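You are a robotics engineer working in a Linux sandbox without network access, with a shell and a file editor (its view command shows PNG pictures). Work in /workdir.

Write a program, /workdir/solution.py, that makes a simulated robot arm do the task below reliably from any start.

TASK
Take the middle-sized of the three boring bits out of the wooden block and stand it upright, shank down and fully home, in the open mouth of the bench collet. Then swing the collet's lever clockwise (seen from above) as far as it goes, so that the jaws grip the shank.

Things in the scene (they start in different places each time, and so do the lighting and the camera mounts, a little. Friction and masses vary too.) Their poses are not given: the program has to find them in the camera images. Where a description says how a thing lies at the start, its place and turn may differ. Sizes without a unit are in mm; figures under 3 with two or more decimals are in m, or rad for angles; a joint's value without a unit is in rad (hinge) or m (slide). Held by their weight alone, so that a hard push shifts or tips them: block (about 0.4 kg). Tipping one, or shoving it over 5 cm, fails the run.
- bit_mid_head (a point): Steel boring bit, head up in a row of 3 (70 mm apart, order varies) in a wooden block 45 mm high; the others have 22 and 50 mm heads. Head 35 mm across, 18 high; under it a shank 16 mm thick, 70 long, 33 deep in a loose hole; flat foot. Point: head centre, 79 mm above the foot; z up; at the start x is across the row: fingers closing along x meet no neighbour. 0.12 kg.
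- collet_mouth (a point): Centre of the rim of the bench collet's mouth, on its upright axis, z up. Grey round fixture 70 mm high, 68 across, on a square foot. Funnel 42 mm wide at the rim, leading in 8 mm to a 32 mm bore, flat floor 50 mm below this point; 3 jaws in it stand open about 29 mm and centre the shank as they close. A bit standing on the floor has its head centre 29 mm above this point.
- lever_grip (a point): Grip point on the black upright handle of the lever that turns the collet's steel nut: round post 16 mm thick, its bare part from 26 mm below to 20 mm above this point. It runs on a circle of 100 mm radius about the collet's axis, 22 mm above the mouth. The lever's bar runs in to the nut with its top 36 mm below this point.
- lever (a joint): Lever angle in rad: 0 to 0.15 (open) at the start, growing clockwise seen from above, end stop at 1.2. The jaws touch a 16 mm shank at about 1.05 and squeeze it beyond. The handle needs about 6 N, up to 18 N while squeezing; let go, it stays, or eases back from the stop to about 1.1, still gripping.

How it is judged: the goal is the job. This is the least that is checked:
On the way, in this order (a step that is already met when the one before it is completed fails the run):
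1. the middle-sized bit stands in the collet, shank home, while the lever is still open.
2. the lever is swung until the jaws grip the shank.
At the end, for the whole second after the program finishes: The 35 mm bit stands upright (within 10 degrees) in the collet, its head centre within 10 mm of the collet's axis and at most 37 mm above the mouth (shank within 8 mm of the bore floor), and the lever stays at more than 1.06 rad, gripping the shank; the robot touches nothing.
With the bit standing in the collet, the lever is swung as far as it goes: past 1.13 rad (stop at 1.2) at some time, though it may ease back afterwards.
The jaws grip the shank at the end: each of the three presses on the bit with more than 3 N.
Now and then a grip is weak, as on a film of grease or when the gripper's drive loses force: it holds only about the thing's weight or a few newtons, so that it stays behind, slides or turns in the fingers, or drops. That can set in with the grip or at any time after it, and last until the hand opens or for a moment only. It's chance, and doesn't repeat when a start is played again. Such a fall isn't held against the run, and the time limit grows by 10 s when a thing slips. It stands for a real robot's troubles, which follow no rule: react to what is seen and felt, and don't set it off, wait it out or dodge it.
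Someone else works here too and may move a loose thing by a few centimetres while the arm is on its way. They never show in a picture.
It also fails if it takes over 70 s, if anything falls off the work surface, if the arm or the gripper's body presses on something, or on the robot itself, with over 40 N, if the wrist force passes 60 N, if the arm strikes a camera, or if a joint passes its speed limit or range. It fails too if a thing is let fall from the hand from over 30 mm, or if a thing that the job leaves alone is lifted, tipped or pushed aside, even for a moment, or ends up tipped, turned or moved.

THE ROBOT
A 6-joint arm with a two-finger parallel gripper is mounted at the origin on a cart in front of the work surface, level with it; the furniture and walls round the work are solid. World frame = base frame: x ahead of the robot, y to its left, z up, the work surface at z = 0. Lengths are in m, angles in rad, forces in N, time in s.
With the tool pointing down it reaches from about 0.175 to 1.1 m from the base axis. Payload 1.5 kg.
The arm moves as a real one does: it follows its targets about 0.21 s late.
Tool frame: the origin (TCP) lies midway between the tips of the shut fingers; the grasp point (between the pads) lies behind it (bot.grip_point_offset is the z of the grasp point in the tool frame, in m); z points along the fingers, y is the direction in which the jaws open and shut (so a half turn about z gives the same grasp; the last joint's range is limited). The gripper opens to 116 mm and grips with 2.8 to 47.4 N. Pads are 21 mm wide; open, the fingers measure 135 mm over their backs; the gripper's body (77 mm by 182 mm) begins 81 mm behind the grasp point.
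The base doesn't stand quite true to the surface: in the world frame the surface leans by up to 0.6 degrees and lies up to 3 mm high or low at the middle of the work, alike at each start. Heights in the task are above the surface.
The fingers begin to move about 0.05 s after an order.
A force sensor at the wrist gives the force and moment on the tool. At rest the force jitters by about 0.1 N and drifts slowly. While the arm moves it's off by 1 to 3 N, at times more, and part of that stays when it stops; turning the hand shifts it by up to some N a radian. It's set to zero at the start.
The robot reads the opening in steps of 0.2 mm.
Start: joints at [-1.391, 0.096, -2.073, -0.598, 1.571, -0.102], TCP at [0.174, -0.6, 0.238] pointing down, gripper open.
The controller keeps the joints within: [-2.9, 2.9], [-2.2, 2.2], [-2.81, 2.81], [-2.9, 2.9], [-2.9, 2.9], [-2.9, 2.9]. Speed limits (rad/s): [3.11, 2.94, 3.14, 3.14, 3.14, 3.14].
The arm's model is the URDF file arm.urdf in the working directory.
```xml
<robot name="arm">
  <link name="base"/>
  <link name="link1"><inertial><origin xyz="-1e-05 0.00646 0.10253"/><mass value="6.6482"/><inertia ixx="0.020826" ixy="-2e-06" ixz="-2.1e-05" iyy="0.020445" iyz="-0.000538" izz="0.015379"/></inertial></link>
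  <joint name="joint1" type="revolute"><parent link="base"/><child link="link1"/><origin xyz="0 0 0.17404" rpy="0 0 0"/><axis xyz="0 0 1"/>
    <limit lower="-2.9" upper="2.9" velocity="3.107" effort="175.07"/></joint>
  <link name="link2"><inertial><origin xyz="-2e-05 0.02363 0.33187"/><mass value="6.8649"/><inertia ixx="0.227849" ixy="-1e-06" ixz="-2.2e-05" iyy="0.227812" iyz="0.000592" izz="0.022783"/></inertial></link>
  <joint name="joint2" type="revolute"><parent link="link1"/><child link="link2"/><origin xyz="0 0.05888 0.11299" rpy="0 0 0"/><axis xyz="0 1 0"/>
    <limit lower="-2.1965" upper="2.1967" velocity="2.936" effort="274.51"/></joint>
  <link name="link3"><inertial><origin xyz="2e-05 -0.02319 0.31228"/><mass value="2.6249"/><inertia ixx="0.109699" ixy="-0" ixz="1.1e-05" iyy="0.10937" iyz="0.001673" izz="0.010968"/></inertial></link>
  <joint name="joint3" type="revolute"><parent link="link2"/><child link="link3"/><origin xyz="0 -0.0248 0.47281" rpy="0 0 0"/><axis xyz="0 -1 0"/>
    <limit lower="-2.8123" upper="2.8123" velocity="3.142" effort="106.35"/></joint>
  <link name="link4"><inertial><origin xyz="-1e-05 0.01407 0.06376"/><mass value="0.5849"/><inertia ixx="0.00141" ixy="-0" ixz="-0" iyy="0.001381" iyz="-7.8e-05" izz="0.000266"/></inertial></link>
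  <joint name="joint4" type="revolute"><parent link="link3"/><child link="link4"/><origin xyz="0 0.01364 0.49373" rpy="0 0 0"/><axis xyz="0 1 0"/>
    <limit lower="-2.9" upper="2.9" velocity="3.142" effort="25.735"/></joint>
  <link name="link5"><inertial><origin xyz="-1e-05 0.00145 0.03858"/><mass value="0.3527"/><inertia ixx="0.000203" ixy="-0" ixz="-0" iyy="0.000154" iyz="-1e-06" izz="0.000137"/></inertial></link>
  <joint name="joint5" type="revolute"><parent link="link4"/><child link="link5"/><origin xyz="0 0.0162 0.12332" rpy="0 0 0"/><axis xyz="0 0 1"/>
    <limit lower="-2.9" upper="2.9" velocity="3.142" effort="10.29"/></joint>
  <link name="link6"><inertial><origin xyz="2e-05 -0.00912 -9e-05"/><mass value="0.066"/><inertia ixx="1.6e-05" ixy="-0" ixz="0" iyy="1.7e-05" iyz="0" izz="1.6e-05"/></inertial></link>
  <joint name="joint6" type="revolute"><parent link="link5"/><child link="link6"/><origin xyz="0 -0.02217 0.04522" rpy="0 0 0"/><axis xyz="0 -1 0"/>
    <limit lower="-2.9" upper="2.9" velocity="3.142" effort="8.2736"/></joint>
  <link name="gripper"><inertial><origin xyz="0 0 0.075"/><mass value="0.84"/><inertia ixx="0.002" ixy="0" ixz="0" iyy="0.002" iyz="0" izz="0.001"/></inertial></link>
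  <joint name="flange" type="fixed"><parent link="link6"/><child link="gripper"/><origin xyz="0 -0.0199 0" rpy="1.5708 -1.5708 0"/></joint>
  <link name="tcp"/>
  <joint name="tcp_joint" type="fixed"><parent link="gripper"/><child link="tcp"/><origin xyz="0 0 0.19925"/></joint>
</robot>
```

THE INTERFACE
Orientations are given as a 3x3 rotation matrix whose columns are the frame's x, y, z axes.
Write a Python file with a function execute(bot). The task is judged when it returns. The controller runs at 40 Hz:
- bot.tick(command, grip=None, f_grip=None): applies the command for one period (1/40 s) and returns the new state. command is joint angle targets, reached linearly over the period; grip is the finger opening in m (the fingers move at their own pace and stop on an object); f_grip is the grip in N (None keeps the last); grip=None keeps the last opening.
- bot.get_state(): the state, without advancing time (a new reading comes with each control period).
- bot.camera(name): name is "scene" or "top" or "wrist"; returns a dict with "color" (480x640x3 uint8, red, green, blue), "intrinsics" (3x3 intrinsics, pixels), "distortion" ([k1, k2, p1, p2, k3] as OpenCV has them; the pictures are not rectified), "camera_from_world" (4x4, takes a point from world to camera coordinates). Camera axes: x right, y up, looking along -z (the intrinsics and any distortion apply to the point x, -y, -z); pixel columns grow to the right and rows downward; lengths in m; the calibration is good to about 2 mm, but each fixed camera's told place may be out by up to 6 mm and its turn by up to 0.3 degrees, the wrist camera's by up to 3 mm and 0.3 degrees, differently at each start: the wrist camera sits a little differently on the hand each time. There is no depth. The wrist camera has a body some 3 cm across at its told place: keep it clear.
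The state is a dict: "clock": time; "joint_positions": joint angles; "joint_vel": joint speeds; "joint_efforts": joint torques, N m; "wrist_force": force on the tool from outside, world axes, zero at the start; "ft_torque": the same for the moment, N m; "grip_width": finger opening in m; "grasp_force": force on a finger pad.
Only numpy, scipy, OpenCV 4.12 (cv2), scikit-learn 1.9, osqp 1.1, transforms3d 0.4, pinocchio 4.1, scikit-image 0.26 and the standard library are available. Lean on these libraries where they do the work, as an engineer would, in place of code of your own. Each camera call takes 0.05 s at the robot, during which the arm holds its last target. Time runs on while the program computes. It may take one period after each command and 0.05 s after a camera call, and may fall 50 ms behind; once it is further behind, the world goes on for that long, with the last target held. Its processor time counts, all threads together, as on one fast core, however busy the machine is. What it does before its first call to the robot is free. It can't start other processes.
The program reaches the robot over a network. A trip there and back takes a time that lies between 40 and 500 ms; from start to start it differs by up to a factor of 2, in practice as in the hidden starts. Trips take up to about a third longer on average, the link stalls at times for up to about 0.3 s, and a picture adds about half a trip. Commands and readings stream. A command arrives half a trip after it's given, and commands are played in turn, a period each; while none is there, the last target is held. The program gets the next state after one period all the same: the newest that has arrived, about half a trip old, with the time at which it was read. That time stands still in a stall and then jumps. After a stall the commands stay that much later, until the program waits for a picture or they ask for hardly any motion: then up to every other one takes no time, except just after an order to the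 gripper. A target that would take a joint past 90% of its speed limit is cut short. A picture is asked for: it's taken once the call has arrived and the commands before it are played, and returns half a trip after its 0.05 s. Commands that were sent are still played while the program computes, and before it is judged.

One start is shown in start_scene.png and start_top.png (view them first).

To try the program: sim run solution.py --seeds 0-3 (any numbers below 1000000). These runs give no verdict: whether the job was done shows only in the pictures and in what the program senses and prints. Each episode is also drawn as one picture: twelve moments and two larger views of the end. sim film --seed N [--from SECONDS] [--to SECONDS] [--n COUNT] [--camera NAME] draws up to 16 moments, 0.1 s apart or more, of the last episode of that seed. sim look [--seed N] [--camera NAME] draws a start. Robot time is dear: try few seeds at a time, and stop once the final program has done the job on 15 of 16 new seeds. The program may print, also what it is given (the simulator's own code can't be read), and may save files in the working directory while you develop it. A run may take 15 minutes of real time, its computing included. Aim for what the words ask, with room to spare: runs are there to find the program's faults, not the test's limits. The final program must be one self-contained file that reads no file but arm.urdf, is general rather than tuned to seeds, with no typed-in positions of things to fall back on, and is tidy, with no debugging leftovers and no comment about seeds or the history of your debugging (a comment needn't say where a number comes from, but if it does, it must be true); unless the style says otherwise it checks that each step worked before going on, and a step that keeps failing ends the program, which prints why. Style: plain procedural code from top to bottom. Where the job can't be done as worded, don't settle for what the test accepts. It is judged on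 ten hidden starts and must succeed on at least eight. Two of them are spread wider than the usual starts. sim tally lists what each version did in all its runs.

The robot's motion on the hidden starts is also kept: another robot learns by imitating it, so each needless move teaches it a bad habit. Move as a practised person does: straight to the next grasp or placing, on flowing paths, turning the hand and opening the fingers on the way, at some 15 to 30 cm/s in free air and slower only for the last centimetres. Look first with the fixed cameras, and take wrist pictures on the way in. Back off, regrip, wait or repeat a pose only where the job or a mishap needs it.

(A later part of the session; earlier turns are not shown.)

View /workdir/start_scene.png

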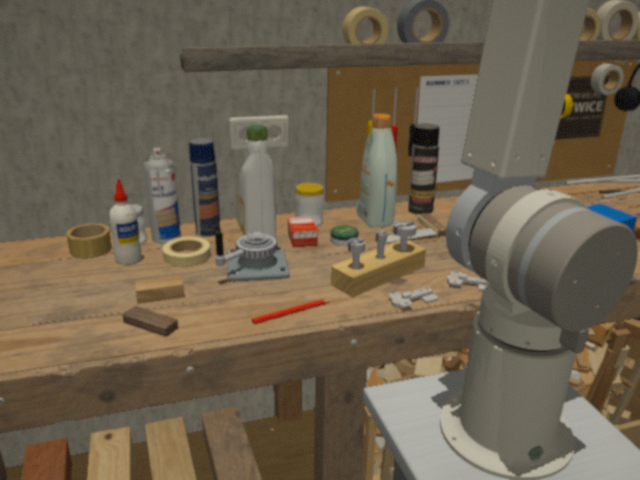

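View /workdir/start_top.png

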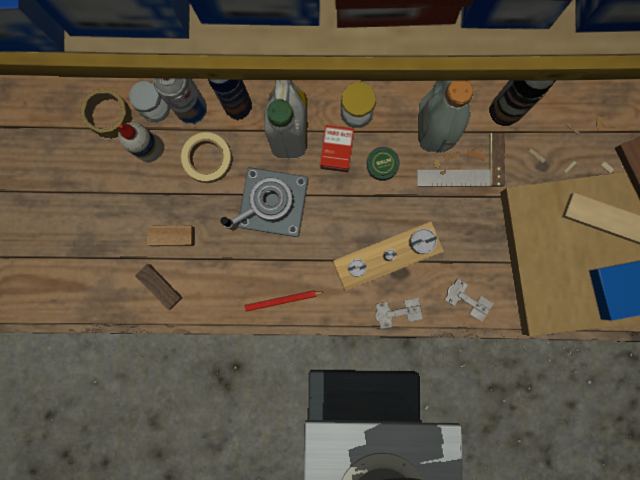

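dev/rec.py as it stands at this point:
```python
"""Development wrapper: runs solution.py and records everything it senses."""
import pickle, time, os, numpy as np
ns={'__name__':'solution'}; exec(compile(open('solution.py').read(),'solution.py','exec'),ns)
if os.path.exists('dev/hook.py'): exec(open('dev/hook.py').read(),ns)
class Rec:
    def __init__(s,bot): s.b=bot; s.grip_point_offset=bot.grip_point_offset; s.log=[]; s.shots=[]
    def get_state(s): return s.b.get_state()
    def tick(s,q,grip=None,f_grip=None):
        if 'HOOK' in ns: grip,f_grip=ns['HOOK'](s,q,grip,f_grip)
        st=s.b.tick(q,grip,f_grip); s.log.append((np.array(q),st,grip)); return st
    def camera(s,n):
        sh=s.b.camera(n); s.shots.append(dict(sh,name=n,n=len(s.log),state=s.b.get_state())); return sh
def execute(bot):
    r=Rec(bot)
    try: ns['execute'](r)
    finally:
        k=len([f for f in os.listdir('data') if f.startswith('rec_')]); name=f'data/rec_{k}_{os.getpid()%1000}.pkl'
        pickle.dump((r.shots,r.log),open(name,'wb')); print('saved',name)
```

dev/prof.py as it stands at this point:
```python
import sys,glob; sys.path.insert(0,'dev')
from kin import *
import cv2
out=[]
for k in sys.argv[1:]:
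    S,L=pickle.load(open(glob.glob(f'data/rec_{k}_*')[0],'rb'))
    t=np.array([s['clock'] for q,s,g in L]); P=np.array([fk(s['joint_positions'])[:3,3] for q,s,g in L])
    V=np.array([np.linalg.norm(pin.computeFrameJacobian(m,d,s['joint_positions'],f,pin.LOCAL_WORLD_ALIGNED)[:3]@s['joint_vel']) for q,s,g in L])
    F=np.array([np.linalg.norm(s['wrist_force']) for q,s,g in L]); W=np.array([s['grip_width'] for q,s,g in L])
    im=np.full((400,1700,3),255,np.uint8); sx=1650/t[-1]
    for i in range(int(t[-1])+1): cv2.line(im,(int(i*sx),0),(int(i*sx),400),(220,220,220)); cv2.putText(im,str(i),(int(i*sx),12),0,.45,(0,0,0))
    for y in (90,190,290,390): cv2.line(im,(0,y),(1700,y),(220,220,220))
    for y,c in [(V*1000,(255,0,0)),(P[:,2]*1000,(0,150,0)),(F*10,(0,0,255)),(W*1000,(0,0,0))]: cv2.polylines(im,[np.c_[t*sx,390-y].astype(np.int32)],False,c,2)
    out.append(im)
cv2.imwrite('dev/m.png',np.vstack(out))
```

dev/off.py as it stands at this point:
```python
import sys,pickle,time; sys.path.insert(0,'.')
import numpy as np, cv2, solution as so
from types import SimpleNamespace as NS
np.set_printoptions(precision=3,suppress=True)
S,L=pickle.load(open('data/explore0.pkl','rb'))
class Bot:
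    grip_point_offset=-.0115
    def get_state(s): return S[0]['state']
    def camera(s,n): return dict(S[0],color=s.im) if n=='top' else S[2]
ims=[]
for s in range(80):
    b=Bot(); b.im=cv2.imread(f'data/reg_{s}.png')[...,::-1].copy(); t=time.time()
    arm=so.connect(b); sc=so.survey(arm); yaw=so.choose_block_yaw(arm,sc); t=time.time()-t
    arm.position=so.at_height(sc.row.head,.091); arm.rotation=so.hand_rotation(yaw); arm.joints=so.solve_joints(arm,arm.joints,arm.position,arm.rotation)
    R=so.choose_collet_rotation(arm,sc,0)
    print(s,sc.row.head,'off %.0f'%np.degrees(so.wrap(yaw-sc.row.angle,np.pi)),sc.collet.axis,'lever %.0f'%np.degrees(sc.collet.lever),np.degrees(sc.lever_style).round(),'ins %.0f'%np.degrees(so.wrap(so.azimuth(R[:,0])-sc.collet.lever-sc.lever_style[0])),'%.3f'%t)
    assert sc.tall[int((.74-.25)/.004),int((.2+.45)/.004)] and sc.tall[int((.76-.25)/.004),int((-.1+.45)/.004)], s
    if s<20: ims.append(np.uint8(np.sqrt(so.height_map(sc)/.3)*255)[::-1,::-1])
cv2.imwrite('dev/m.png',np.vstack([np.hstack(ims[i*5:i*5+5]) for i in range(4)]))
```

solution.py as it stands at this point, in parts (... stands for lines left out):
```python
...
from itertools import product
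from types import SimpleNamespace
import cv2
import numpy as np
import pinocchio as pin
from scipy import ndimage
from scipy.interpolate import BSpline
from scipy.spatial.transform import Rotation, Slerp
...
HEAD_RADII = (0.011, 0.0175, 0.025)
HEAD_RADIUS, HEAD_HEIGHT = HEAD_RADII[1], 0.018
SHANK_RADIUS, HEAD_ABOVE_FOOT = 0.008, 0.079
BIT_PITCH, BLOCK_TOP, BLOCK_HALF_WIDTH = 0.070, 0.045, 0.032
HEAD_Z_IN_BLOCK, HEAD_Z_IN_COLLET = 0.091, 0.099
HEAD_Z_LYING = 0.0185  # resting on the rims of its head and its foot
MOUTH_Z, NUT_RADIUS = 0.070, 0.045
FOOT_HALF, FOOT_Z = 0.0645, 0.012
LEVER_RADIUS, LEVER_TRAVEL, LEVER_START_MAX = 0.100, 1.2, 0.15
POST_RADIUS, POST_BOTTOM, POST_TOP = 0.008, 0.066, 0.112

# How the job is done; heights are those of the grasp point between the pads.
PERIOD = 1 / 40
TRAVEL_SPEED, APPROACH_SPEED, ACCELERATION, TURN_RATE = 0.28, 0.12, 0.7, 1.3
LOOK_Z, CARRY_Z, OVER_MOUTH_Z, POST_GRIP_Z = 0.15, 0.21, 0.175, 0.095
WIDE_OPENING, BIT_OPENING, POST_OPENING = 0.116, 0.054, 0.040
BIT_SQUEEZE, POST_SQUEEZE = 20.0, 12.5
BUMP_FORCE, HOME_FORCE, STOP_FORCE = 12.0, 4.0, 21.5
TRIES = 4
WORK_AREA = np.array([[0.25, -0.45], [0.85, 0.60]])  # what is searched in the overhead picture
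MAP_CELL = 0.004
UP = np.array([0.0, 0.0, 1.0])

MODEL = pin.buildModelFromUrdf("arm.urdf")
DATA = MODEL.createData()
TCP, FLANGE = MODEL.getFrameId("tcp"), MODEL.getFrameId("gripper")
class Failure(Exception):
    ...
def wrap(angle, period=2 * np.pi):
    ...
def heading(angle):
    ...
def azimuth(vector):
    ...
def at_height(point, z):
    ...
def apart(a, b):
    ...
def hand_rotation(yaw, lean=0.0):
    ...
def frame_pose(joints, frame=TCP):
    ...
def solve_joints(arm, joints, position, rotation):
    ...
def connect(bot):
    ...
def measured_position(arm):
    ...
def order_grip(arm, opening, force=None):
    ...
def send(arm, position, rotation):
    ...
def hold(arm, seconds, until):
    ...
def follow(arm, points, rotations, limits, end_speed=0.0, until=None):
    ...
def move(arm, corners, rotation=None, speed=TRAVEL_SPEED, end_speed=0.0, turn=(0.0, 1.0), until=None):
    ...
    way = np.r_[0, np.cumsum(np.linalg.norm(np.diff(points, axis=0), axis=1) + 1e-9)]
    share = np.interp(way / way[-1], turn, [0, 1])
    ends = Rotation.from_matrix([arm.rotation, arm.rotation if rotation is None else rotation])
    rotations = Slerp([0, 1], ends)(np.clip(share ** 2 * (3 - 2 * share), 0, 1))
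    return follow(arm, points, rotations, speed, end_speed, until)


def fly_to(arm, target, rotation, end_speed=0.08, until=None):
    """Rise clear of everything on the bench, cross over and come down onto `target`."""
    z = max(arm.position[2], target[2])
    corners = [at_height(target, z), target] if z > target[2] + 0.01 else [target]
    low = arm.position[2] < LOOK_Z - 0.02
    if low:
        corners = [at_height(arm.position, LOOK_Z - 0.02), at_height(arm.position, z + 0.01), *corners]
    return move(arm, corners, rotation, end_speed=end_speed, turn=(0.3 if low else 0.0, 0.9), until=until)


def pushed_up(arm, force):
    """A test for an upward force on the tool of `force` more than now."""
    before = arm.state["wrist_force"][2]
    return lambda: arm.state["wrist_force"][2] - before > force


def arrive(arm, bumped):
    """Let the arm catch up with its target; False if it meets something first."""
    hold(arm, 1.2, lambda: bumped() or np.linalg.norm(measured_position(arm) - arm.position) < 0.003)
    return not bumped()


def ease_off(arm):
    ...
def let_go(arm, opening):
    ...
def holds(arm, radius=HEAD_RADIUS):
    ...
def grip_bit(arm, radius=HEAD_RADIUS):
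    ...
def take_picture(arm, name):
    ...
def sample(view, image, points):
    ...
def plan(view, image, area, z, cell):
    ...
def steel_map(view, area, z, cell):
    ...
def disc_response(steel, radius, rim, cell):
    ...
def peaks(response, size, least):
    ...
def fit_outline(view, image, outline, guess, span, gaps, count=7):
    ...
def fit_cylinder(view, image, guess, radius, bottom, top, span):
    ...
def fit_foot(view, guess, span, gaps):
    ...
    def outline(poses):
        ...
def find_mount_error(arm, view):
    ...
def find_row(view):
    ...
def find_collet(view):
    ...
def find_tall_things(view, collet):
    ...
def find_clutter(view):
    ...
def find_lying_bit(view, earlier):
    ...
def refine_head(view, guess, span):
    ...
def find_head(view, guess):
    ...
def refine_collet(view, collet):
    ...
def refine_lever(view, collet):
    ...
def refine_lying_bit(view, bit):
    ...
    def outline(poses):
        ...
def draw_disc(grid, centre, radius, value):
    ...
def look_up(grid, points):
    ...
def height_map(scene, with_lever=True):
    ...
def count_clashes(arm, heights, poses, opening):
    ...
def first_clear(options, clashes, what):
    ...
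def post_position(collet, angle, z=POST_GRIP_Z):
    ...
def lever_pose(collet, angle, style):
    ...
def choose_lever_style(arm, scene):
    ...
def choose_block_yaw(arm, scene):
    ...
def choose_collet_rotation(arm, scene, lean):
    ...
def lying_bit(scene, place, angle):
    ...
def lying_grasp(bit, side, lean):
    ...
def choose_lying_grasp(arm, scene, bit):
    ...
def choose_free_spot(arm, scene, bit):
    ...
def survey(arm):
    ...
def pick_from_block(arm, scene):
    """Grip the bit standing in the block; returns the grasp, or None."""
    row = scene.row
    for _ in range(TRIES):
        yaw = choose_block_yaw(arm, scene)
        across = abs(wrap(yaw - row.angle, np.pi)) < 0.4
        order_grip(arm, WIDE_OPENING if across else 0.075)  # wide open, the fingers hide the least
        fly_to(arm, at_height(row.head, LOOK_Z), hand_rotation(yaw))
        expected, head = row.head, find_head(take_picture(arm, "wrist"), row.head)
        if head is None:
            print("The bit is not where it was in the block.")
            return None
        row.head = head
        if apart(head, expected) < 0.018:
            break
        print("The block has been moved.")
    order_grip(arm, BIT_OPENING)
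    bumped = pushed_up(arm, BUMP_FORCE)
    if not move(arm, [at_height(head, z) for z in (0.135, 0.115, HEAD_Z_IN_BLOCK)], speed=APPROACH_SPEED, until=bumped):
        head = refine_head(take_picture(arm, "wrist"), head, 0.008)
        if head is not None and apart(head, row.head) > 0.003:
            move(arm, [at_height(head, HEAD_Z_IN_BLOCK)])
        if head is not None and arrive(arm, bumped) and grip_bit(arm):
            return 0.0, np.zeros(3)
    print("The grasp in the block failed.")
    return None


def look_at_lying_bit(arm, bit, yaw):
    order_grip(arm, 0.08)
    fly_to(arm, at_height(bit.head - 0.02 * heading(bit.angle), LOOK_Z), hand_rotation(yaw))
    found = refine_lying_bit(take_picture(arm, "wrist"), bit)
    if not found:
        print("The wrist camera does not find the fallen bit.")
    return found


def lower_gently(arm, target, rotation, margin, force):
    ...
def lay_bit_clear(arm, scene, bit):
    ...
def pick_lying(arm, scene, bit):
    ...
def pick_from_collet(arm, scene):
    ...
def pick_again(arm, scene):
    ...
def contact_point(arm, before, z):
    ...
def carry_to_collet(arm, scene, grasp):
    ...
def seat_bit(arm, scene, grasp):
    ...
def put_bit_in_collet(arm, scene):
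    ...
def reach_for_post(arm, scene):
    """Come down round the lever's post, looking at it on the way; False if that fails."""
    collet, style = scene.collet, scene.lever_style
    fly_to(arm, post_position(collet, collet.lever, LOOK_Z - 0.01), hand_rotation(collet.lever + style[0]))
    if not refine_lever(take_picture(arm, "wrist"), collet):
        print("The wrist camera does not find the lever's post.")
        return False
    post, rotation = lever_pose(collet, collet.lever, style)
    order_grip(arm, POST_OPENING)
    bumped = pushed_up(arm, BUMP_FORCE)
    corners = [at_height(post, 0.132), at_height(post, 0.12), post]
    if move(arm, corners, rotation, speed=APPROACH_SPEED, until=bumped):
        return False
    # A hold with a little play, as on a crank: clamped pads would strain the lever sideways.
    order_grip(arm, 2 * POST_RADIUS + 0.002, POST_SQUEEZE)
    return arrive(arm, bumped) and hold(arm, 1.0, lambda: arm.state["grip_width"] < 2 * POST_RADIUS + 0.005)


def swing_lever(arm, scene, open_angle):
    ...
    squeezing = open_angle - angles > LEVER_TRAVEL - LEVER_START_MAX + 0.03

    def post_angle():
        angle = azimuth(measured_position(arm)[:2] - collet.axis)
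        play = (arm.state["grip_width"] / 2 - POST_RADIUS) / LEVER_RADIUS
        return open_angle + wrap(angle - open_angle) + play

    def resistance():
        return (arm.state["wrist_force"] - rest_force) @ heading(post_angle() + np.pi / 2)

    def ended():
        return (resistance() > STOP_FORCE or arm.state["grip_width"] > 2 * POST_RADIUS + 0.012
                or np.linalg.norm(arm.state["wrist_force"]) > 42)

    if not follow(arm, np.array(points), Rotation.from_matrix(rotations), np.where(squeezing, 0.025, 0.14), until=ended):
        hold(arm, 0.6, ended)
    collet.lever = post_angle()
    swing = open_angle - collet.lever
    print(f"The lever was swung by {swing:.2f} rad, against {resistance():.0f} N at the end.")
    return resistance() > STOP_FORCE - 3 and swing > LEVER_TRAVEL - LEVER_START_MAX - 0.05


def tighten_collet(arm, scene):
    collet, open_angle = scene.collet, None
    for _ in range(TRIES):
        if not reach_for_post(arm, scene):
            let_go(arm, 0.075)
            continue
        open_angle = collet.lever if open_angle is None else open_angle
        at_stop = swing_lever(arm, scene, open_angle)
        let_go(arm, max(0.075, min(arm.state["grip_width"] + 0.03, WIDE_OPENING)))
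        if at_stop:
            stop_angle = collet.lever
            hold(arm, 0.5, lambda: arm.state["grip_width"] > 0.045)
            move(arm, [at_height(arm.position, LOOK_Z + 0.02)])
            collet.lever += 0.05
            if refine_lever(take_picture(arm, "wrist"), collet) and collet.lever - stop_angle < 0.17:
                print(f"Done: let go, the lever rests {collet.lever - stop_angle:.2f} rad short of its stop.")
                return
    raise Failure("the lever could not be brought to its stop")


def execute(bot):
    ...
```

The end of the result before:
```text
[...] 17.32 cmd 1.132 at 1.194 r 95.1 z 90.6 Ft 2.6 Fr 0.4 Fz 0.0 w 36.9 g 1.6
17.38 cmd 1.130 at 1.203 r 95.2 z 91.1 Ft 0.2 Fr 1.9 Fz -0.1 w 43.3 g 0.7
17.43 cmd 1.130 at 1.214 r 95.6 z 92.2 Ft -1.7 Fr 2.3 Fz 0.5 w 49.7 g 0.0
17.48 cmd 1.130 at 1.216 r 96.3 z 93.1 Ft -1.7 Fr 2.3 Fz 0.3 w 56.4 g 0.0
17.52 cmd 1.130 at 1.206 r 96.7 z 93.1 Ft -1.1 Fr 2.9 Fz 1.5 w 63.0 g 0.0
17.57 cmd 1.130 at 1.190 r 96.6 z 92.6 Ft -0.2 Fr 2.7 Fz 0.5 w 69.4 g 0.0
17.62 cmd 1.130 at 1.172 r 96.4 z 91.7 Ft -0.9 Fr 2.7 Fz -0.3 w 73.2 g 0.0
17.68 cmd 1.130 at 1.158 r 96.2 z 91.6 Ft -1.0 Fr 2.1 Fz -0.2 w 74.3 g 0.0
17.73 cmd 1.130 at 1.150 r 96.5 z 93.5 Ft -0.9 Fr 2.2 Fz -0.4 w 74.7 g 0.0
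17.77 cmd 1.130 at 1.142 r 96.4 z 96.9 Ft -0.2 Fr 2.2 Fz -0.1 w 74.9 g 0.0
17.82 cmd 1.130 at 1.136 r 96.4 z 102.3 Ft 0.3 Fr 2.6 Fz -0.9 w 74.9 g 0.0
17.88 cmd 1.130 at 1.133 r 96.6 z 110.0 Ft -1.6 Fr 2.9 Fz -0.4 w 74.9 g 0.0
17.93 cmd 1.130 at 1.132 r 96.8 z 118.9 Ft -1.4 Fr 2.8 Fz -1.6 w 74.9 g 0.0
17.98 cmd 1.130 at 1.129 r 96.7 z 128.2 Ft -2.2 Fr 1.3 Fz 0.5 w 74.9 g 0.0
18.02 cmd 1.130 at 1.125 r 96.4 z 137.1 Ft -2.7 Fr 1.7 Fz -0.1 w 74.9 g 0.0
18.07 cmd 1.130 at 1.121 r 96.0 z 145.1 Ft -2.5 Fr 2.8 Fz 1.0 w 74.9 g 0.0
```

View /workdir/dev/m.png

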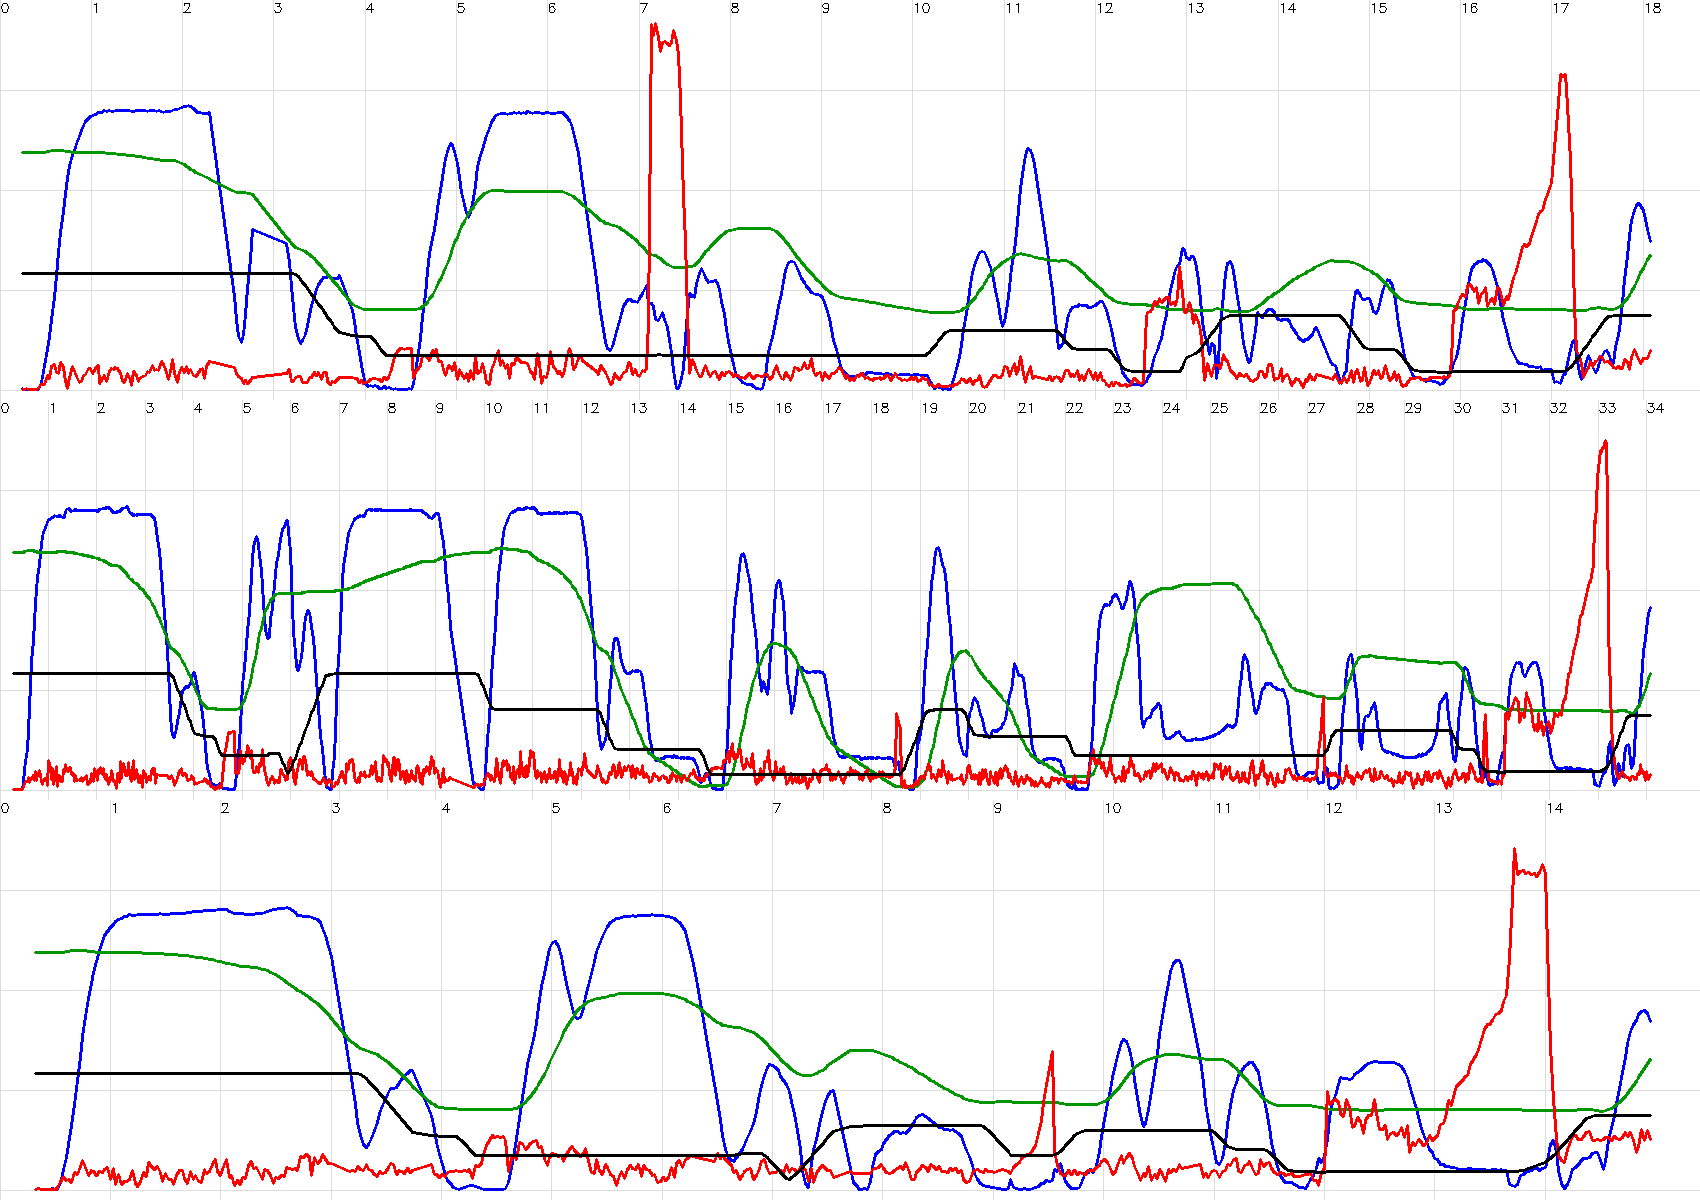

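```bash
cd /workdir; python3 - <<'E'
exec(open('dev/ed.py').read())
between("def fly_to(","def pushed_up",'''def fly_to(arm, target, rotation, end_speed=0.08, until=None):
    """Rise clear of everything on the bench, cross over and come down onto `target`."""
    here = arm.position
    low = here[2] < LOOK_Z - 0.02
    z = max(here[2], target[2], LOOK_Z + 0.015 if low else 0.0)
    corners = [at_height(here, POST_TOP)] if here[2] < MOUTH_Z else []
    if low:
        corners.append(at_height(here, z))
    if z > target[2] + 0.01:
        corners.append(at_height(target, z))
    return move(arm, [*corners, target], rotation, end_speed=end_speed, turn=(0.3 if low else 0.0, 0.9), until=until)


''')
between("    def resistance():","def tighten_collet",'''    def resistance():
        """The wrist's reading, which drifts, or the fingers' own, which is the mean of the two pads."""
        at_wrist = (arm.state["wrist_force"] - rest_force) @ heading(post_angle() + np.pi / 2)
        return max(at_wrist, 2 * arm.state["grasp_force"])

    def ended():
        return (resistance() > STOP_FORCE or arm.state["grip_width"] > POST_HOLD + 0.005
                or np.linalg.norm(arm.state["wrist_force"]) > 42)

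    speeds = np.where(squeezing, 0.025, 0.15)
    if not follow(arm, np.array(points), Rotation.from_matrix(rotations), speeds, until=ended):
        hold(arm, 0.6, ended)
    collet.lever = post_angle()
    swing = open_angle - collet.lever
    print(f"The lever was swung by {swing:.2f} rad, against {resistance():.0f} N at the end.")
    return resistance() > STOP_FORCE - 2 and swing > LEVER_TRAVEL - LEVER_START_MAX - 0.05


''')
rep("WIDE_OPENING, BIT_OPENING, POST_OPENING = 0.116, 0.054, 0.040\n","WIDE_OPENING, HALF_OPENING, BIT_OPENING, POST_OPENING = 0.116, 0.075, 0.054, 0.040\nPOST_HOLD = 2 * POST_RADIUS + 0.002  # a little play, as on a crank: clamped pads would strain the lever sideways\n")
rep('''    # A hold with a little play, as on a crank: clamped pads would strain the lever sideways.
    order_grip(arm, 2 * POST_RADIUS + 0.002, POST_SQUEEZE)
    return arrive(arm, bumped) and hold(arm, 1.0, lambda: arm.state["grip_width"] < 2 * POST_RADIUS + 0.005)''',
'''    if not arrive(arm, bumped, 0.015):
        return False
    order_grip(arm, POST_HOLD, POST_SQUEEZE)
    return hold(arm, 1.5, lambda: arm.state["grip_width"] < POST_HOLD + 0.003)''')
rep("def arrive(arm, bumped):","def arrive(arm, bumped, tolerance=0.003):")
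rep("- arm.position) < 0.003)","- arm.position) < tolerance)")
rep("WIDE_OPENING if across else 0.075)","WIDE_OPENING if across else HALF_OPENING)")
rep("order_grip(arm, 0.08)","order_grip(arm, HALF_OPENING)")
rep("            let_go(arm, 0.075)","            let_go(arm, HALF_OPENING)")
rep('let_go(arm, max(0.075, min(arm.state["grip_width"] + 0.03, WIDE_OPENING)))','let_go(arm, np.clip(arm.state["grip_width"] + 0.04, HALF_OPENING, WIDE_OPENING))')
save()
E
cat > dev/wide.py <<'E'
import sys,pickle,time; sys.path.insert(0,'.')
import numpy as np, cv2, solution as so, collections
np.set_printoptions(precision=3,suppress=True)
S,L=pickle.load(open('data/explore0.pkl','rb'))
class Bot:
    grip_point_offset=-.0115
    def get_state(s): return S[0]['state']
    def camera(s,n): return S[0] if n=='top' else S[2]
    def tick(s,q,*a): s.Q.append(q); return S[0]['state']
rng=np.random.default_rng(0); fc=so.first_clear; res=[]
def spy(o,c,w):
    r=fc(o,c,w); res.append(c(r)); return r
so.first_clear=spy; cnt=collections.Counter(); vmax=0
for i in range(300):
    b=Bot(); b.Q=[]; arm=so.connect(b); sc=so.survey(arm); res.clear()
    sc.collet.axis=rng.uniform([.39,.05],[.63,.38]); sc.collet.lever=np.radians(rng.uniform(108,162))
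    sc.row.head=rng.uniform([.37,-.25],[.66,min(.1,sc.collet.axis[1]-.17)]); sc.row.angle=np.radians(90+rng.uniform(-55,55))
    try:
        t=time.time(); st=sc.lever_style=so.choose_lever_style(arm,sc); yaw=so.choose_block_yaw(arm,sc); t=time.time()-t
        so.fly_to(arm,so.at_height(sc.row.head,.15),so.hand_rotation(yaw)); so.move(arm,[so.at_height(sc.row.head,.091)])
        so.holds=lambda a:True; so.refine_collet=lambda *a:None
        so.carry_to_collet(arm,sc,(0.,np.zeros(3))); ins=so.wrap(so.azimuth(arm.rotation[:,0])-sc.collet.lever-st[0]); so.move(arm,[so.at_height(sc.collet.axis,.099)])
        so.fly_to(arm,so.post_position(sc.collet,sc.collet.lever,.14),so.hand_rotation(sc.collet.lever+st[0]))
        p,R=so.lever_pose(sc.collet,sc.collet.lever,st); so.move(arm,[p],R)
        P,R=zip(*(so.lever_pose(sc.collet,a,st) for a in sc.collet.lever-np.linspace(0,1.42,100))); so.follow(arm,np.array(P),so.Rotation.from_matrix(R),.15)
        vmax=max(vmax,np.abs(np.diff(b.Q,axis=0)).max()*40)
        cnt[tuple(np.degrees(st).round().tolist())]+=1
        if any(res): print('clash',res,sc.collet.axis,np.degrees(sc.collet.lever).round(),sc.row.head,np.degrees(st),'%.2f'%t)
    except so.Failure as e: print('FAIL',e,sc.collet.axis,np.degrees(sc.collet.lever).round(),sc.row.head,np.degrees(sc.row.angle).round(),np.degrees(sc.lever_style))
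print(cnt,vmax)
E
python3 dev/wide.py
```

```text
clash [np.int64(0), np.int64(2), np.int64(0)] [0.538 0.177] 162.0 [ 0.654 -0.074] [180.   0.] 0.01
clash [np.int64(1), np.int64(0), np.int64(0)] [0.603 0.125] 115.0 [ 0.454 -0.13 ] [-24. -30.] 0.04
clash [np.int64(9), np.int64(0), np.int64(0)] [0.62  0.172] 138.0 [ 0.542 -0.036] [156.  30.] 0.04
clash [np.int64(1), np.int64(0), np.int64(0)] [0.602 0.219] 127.0 [ 0.659 -0.156] [-24. -30.] 0.05
clash [np.int64(3), np.int64(0), np.int64(0)] [0.625 0.245] 125.0 [ 0.424 -0.032] [204.   0.] 0.04
clash [np.int64(2), np.int64(0), np.int64(0)] [0.605 0.242] 110.0 [ 0.576 -0.066] [-24. -30.] 0.04
clash [np.int64(2), np.int64(0), np.int64(0)] [0.616 0.116] 136.0 [ 0.377 -0.218] [156.  30.] 0.04
clash [np.int64(22), np.int64(0), np.int64(3)] [0.615 0.178] 117.0 [ 0.624 -0.019] [-24. -30.] 0.04
clash [np.int64(6), np.int64(0), np.int64(0)] [0.612 0.188] 129.0 [ 0.547 -0.072] [-24. -30.] 0.04
clash [np.int64(12), np.int64(0), np.int64(0)] [0.616 0.166] 131.0 [ 0.457 -0.01 ] [-24. -30.] 0.04
clash [np.int64(2), np.int64(0), np.int64(0)] [0.608 0.148] 131.0 [ 0.535 -0.169] [-24. -30.] 0.04
clash [np.int64(1), np.int64(0), np.int64(0)] [0.601 0.216] 128.0 [ 0.444 -0.159] [-24. -30.] 0.04
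clash [np.int64(1), np.int64(0), np.int64(0)] [0.596 0.201] 115.0 [ 0.617 -0.021] [-24. -30.] 0.04
clash [np.int64(9), np.int64(0), np.int64(0)] [0.62  0.104] 113.0 [ 0.458 -0.132] [-12. -30.] 0.04
clash [np.int64(2), np.int64(0), np.int64(0)] [0.623 0.138] 144.0 [ 0.59  -0.218] [156.  30.] 0.04
clash [np.int64(10), np.int64(0), np.int64(2)] [0.613 0.157] 125.0 [ 0.379 -0.084] [-24. -30.] 0.04
Counter({(180.0, 0.0): 195, (192.0, 0.0): 33, (204.0, 0.0): 17, (-24.0, -30.0): 14, (180.0, 15.0): 11, (156.0, 30.0): 5, (168.0, 0.0): 4, (180.0, 30.0): 4, (-12.0, -30.0): 4, (156.0, 15.0): 3, (168.0, 15.0): 3, (-24.0, -15.0): 3, (204.0, 30.0): 1, (168.0, 30.0): 1, (-0.0, -15.0): 1, (192.0, 15.0): 1}) 1.6890156112266386
```

```bash
cd /workdir; mk(){ cat > dev/hook.py <<E
_sv=survey
def survey(arm):
    sc=_sv(arm); sc.lever_style=tuple(np.radians([$1,$2])); sc.row.head=sc.row.head+[$3,$4]; return sc
E
}
mk -24 -30 0.035 0.02; sim run dev/rec.py --seeds 57; mk 204 0 -0.01 -0.04; sim run dev/rec.py --seeds 63; mk 156 30 -0.04 0.0; sim run dev/rec.py --seeds 44; rm dev/hook.py; python3 dev/prof.py 15 16 17
```

View /workdir/dev/m.png

```text
seed 57: ran (15.8 s, 0.05 s of it while the program computed)
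  peaks (forces smoothed over 0.04 s; joint_speed as a share of its limit): {'wrist_N': 31.65, 'joint_speed': 0.47}
  printed:
    The block has been moved.
    The bit stands home in the collet at 9.6 s.
    The lever was swung by 1.08 rad, against 22 N at the end.
    Done: let go, the lever rests 0.07 rad short of its stop.
    saved data/rec_15_71.pkl
seed 57 drawn, picture: /workdir/pics/film_18_57.png
1 run
seed 63: ran (14.76 s, 0.05 s of it while the program computed)
  peaks (forces smoothed over 0.04 s; joint_speed as a share of its limit): {'wrist_N': 31.37, 'joint_speed': 0.36}
  printed:
    The block has been moved.
    The bit stands home in the collet at 8.6 s.
    The lever was swung by 1.06 rad, against 22 N at the end.
    Done: let go, the lever rests 0.08 rad short of its stop.
    saved data/rec_16_95.pkl
seed 63 drawn, picture: /workdir/pics/film_19_63.png
1 run
seed 44: ran (14.87 s, 0.05 s of it while the program computed)
  peaks (forces smoothed over 0.04 s; joint_speed as a share of its limit): {'wrist_N': 31.54, 'joint_speed': 0.51}
  printed:
    The block has been moved.
    The bit stands home in the collet at 8.3 s.
    The lever was swung by 1.13 rad, against 22 N at the end.
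    Done: let go, the lever rests 0.07 rad short of its stop.
    saved data/rec_17_117.pkl
seed 44 drawn, picture: /workdir/pics/film_20_44.png
1 run
```

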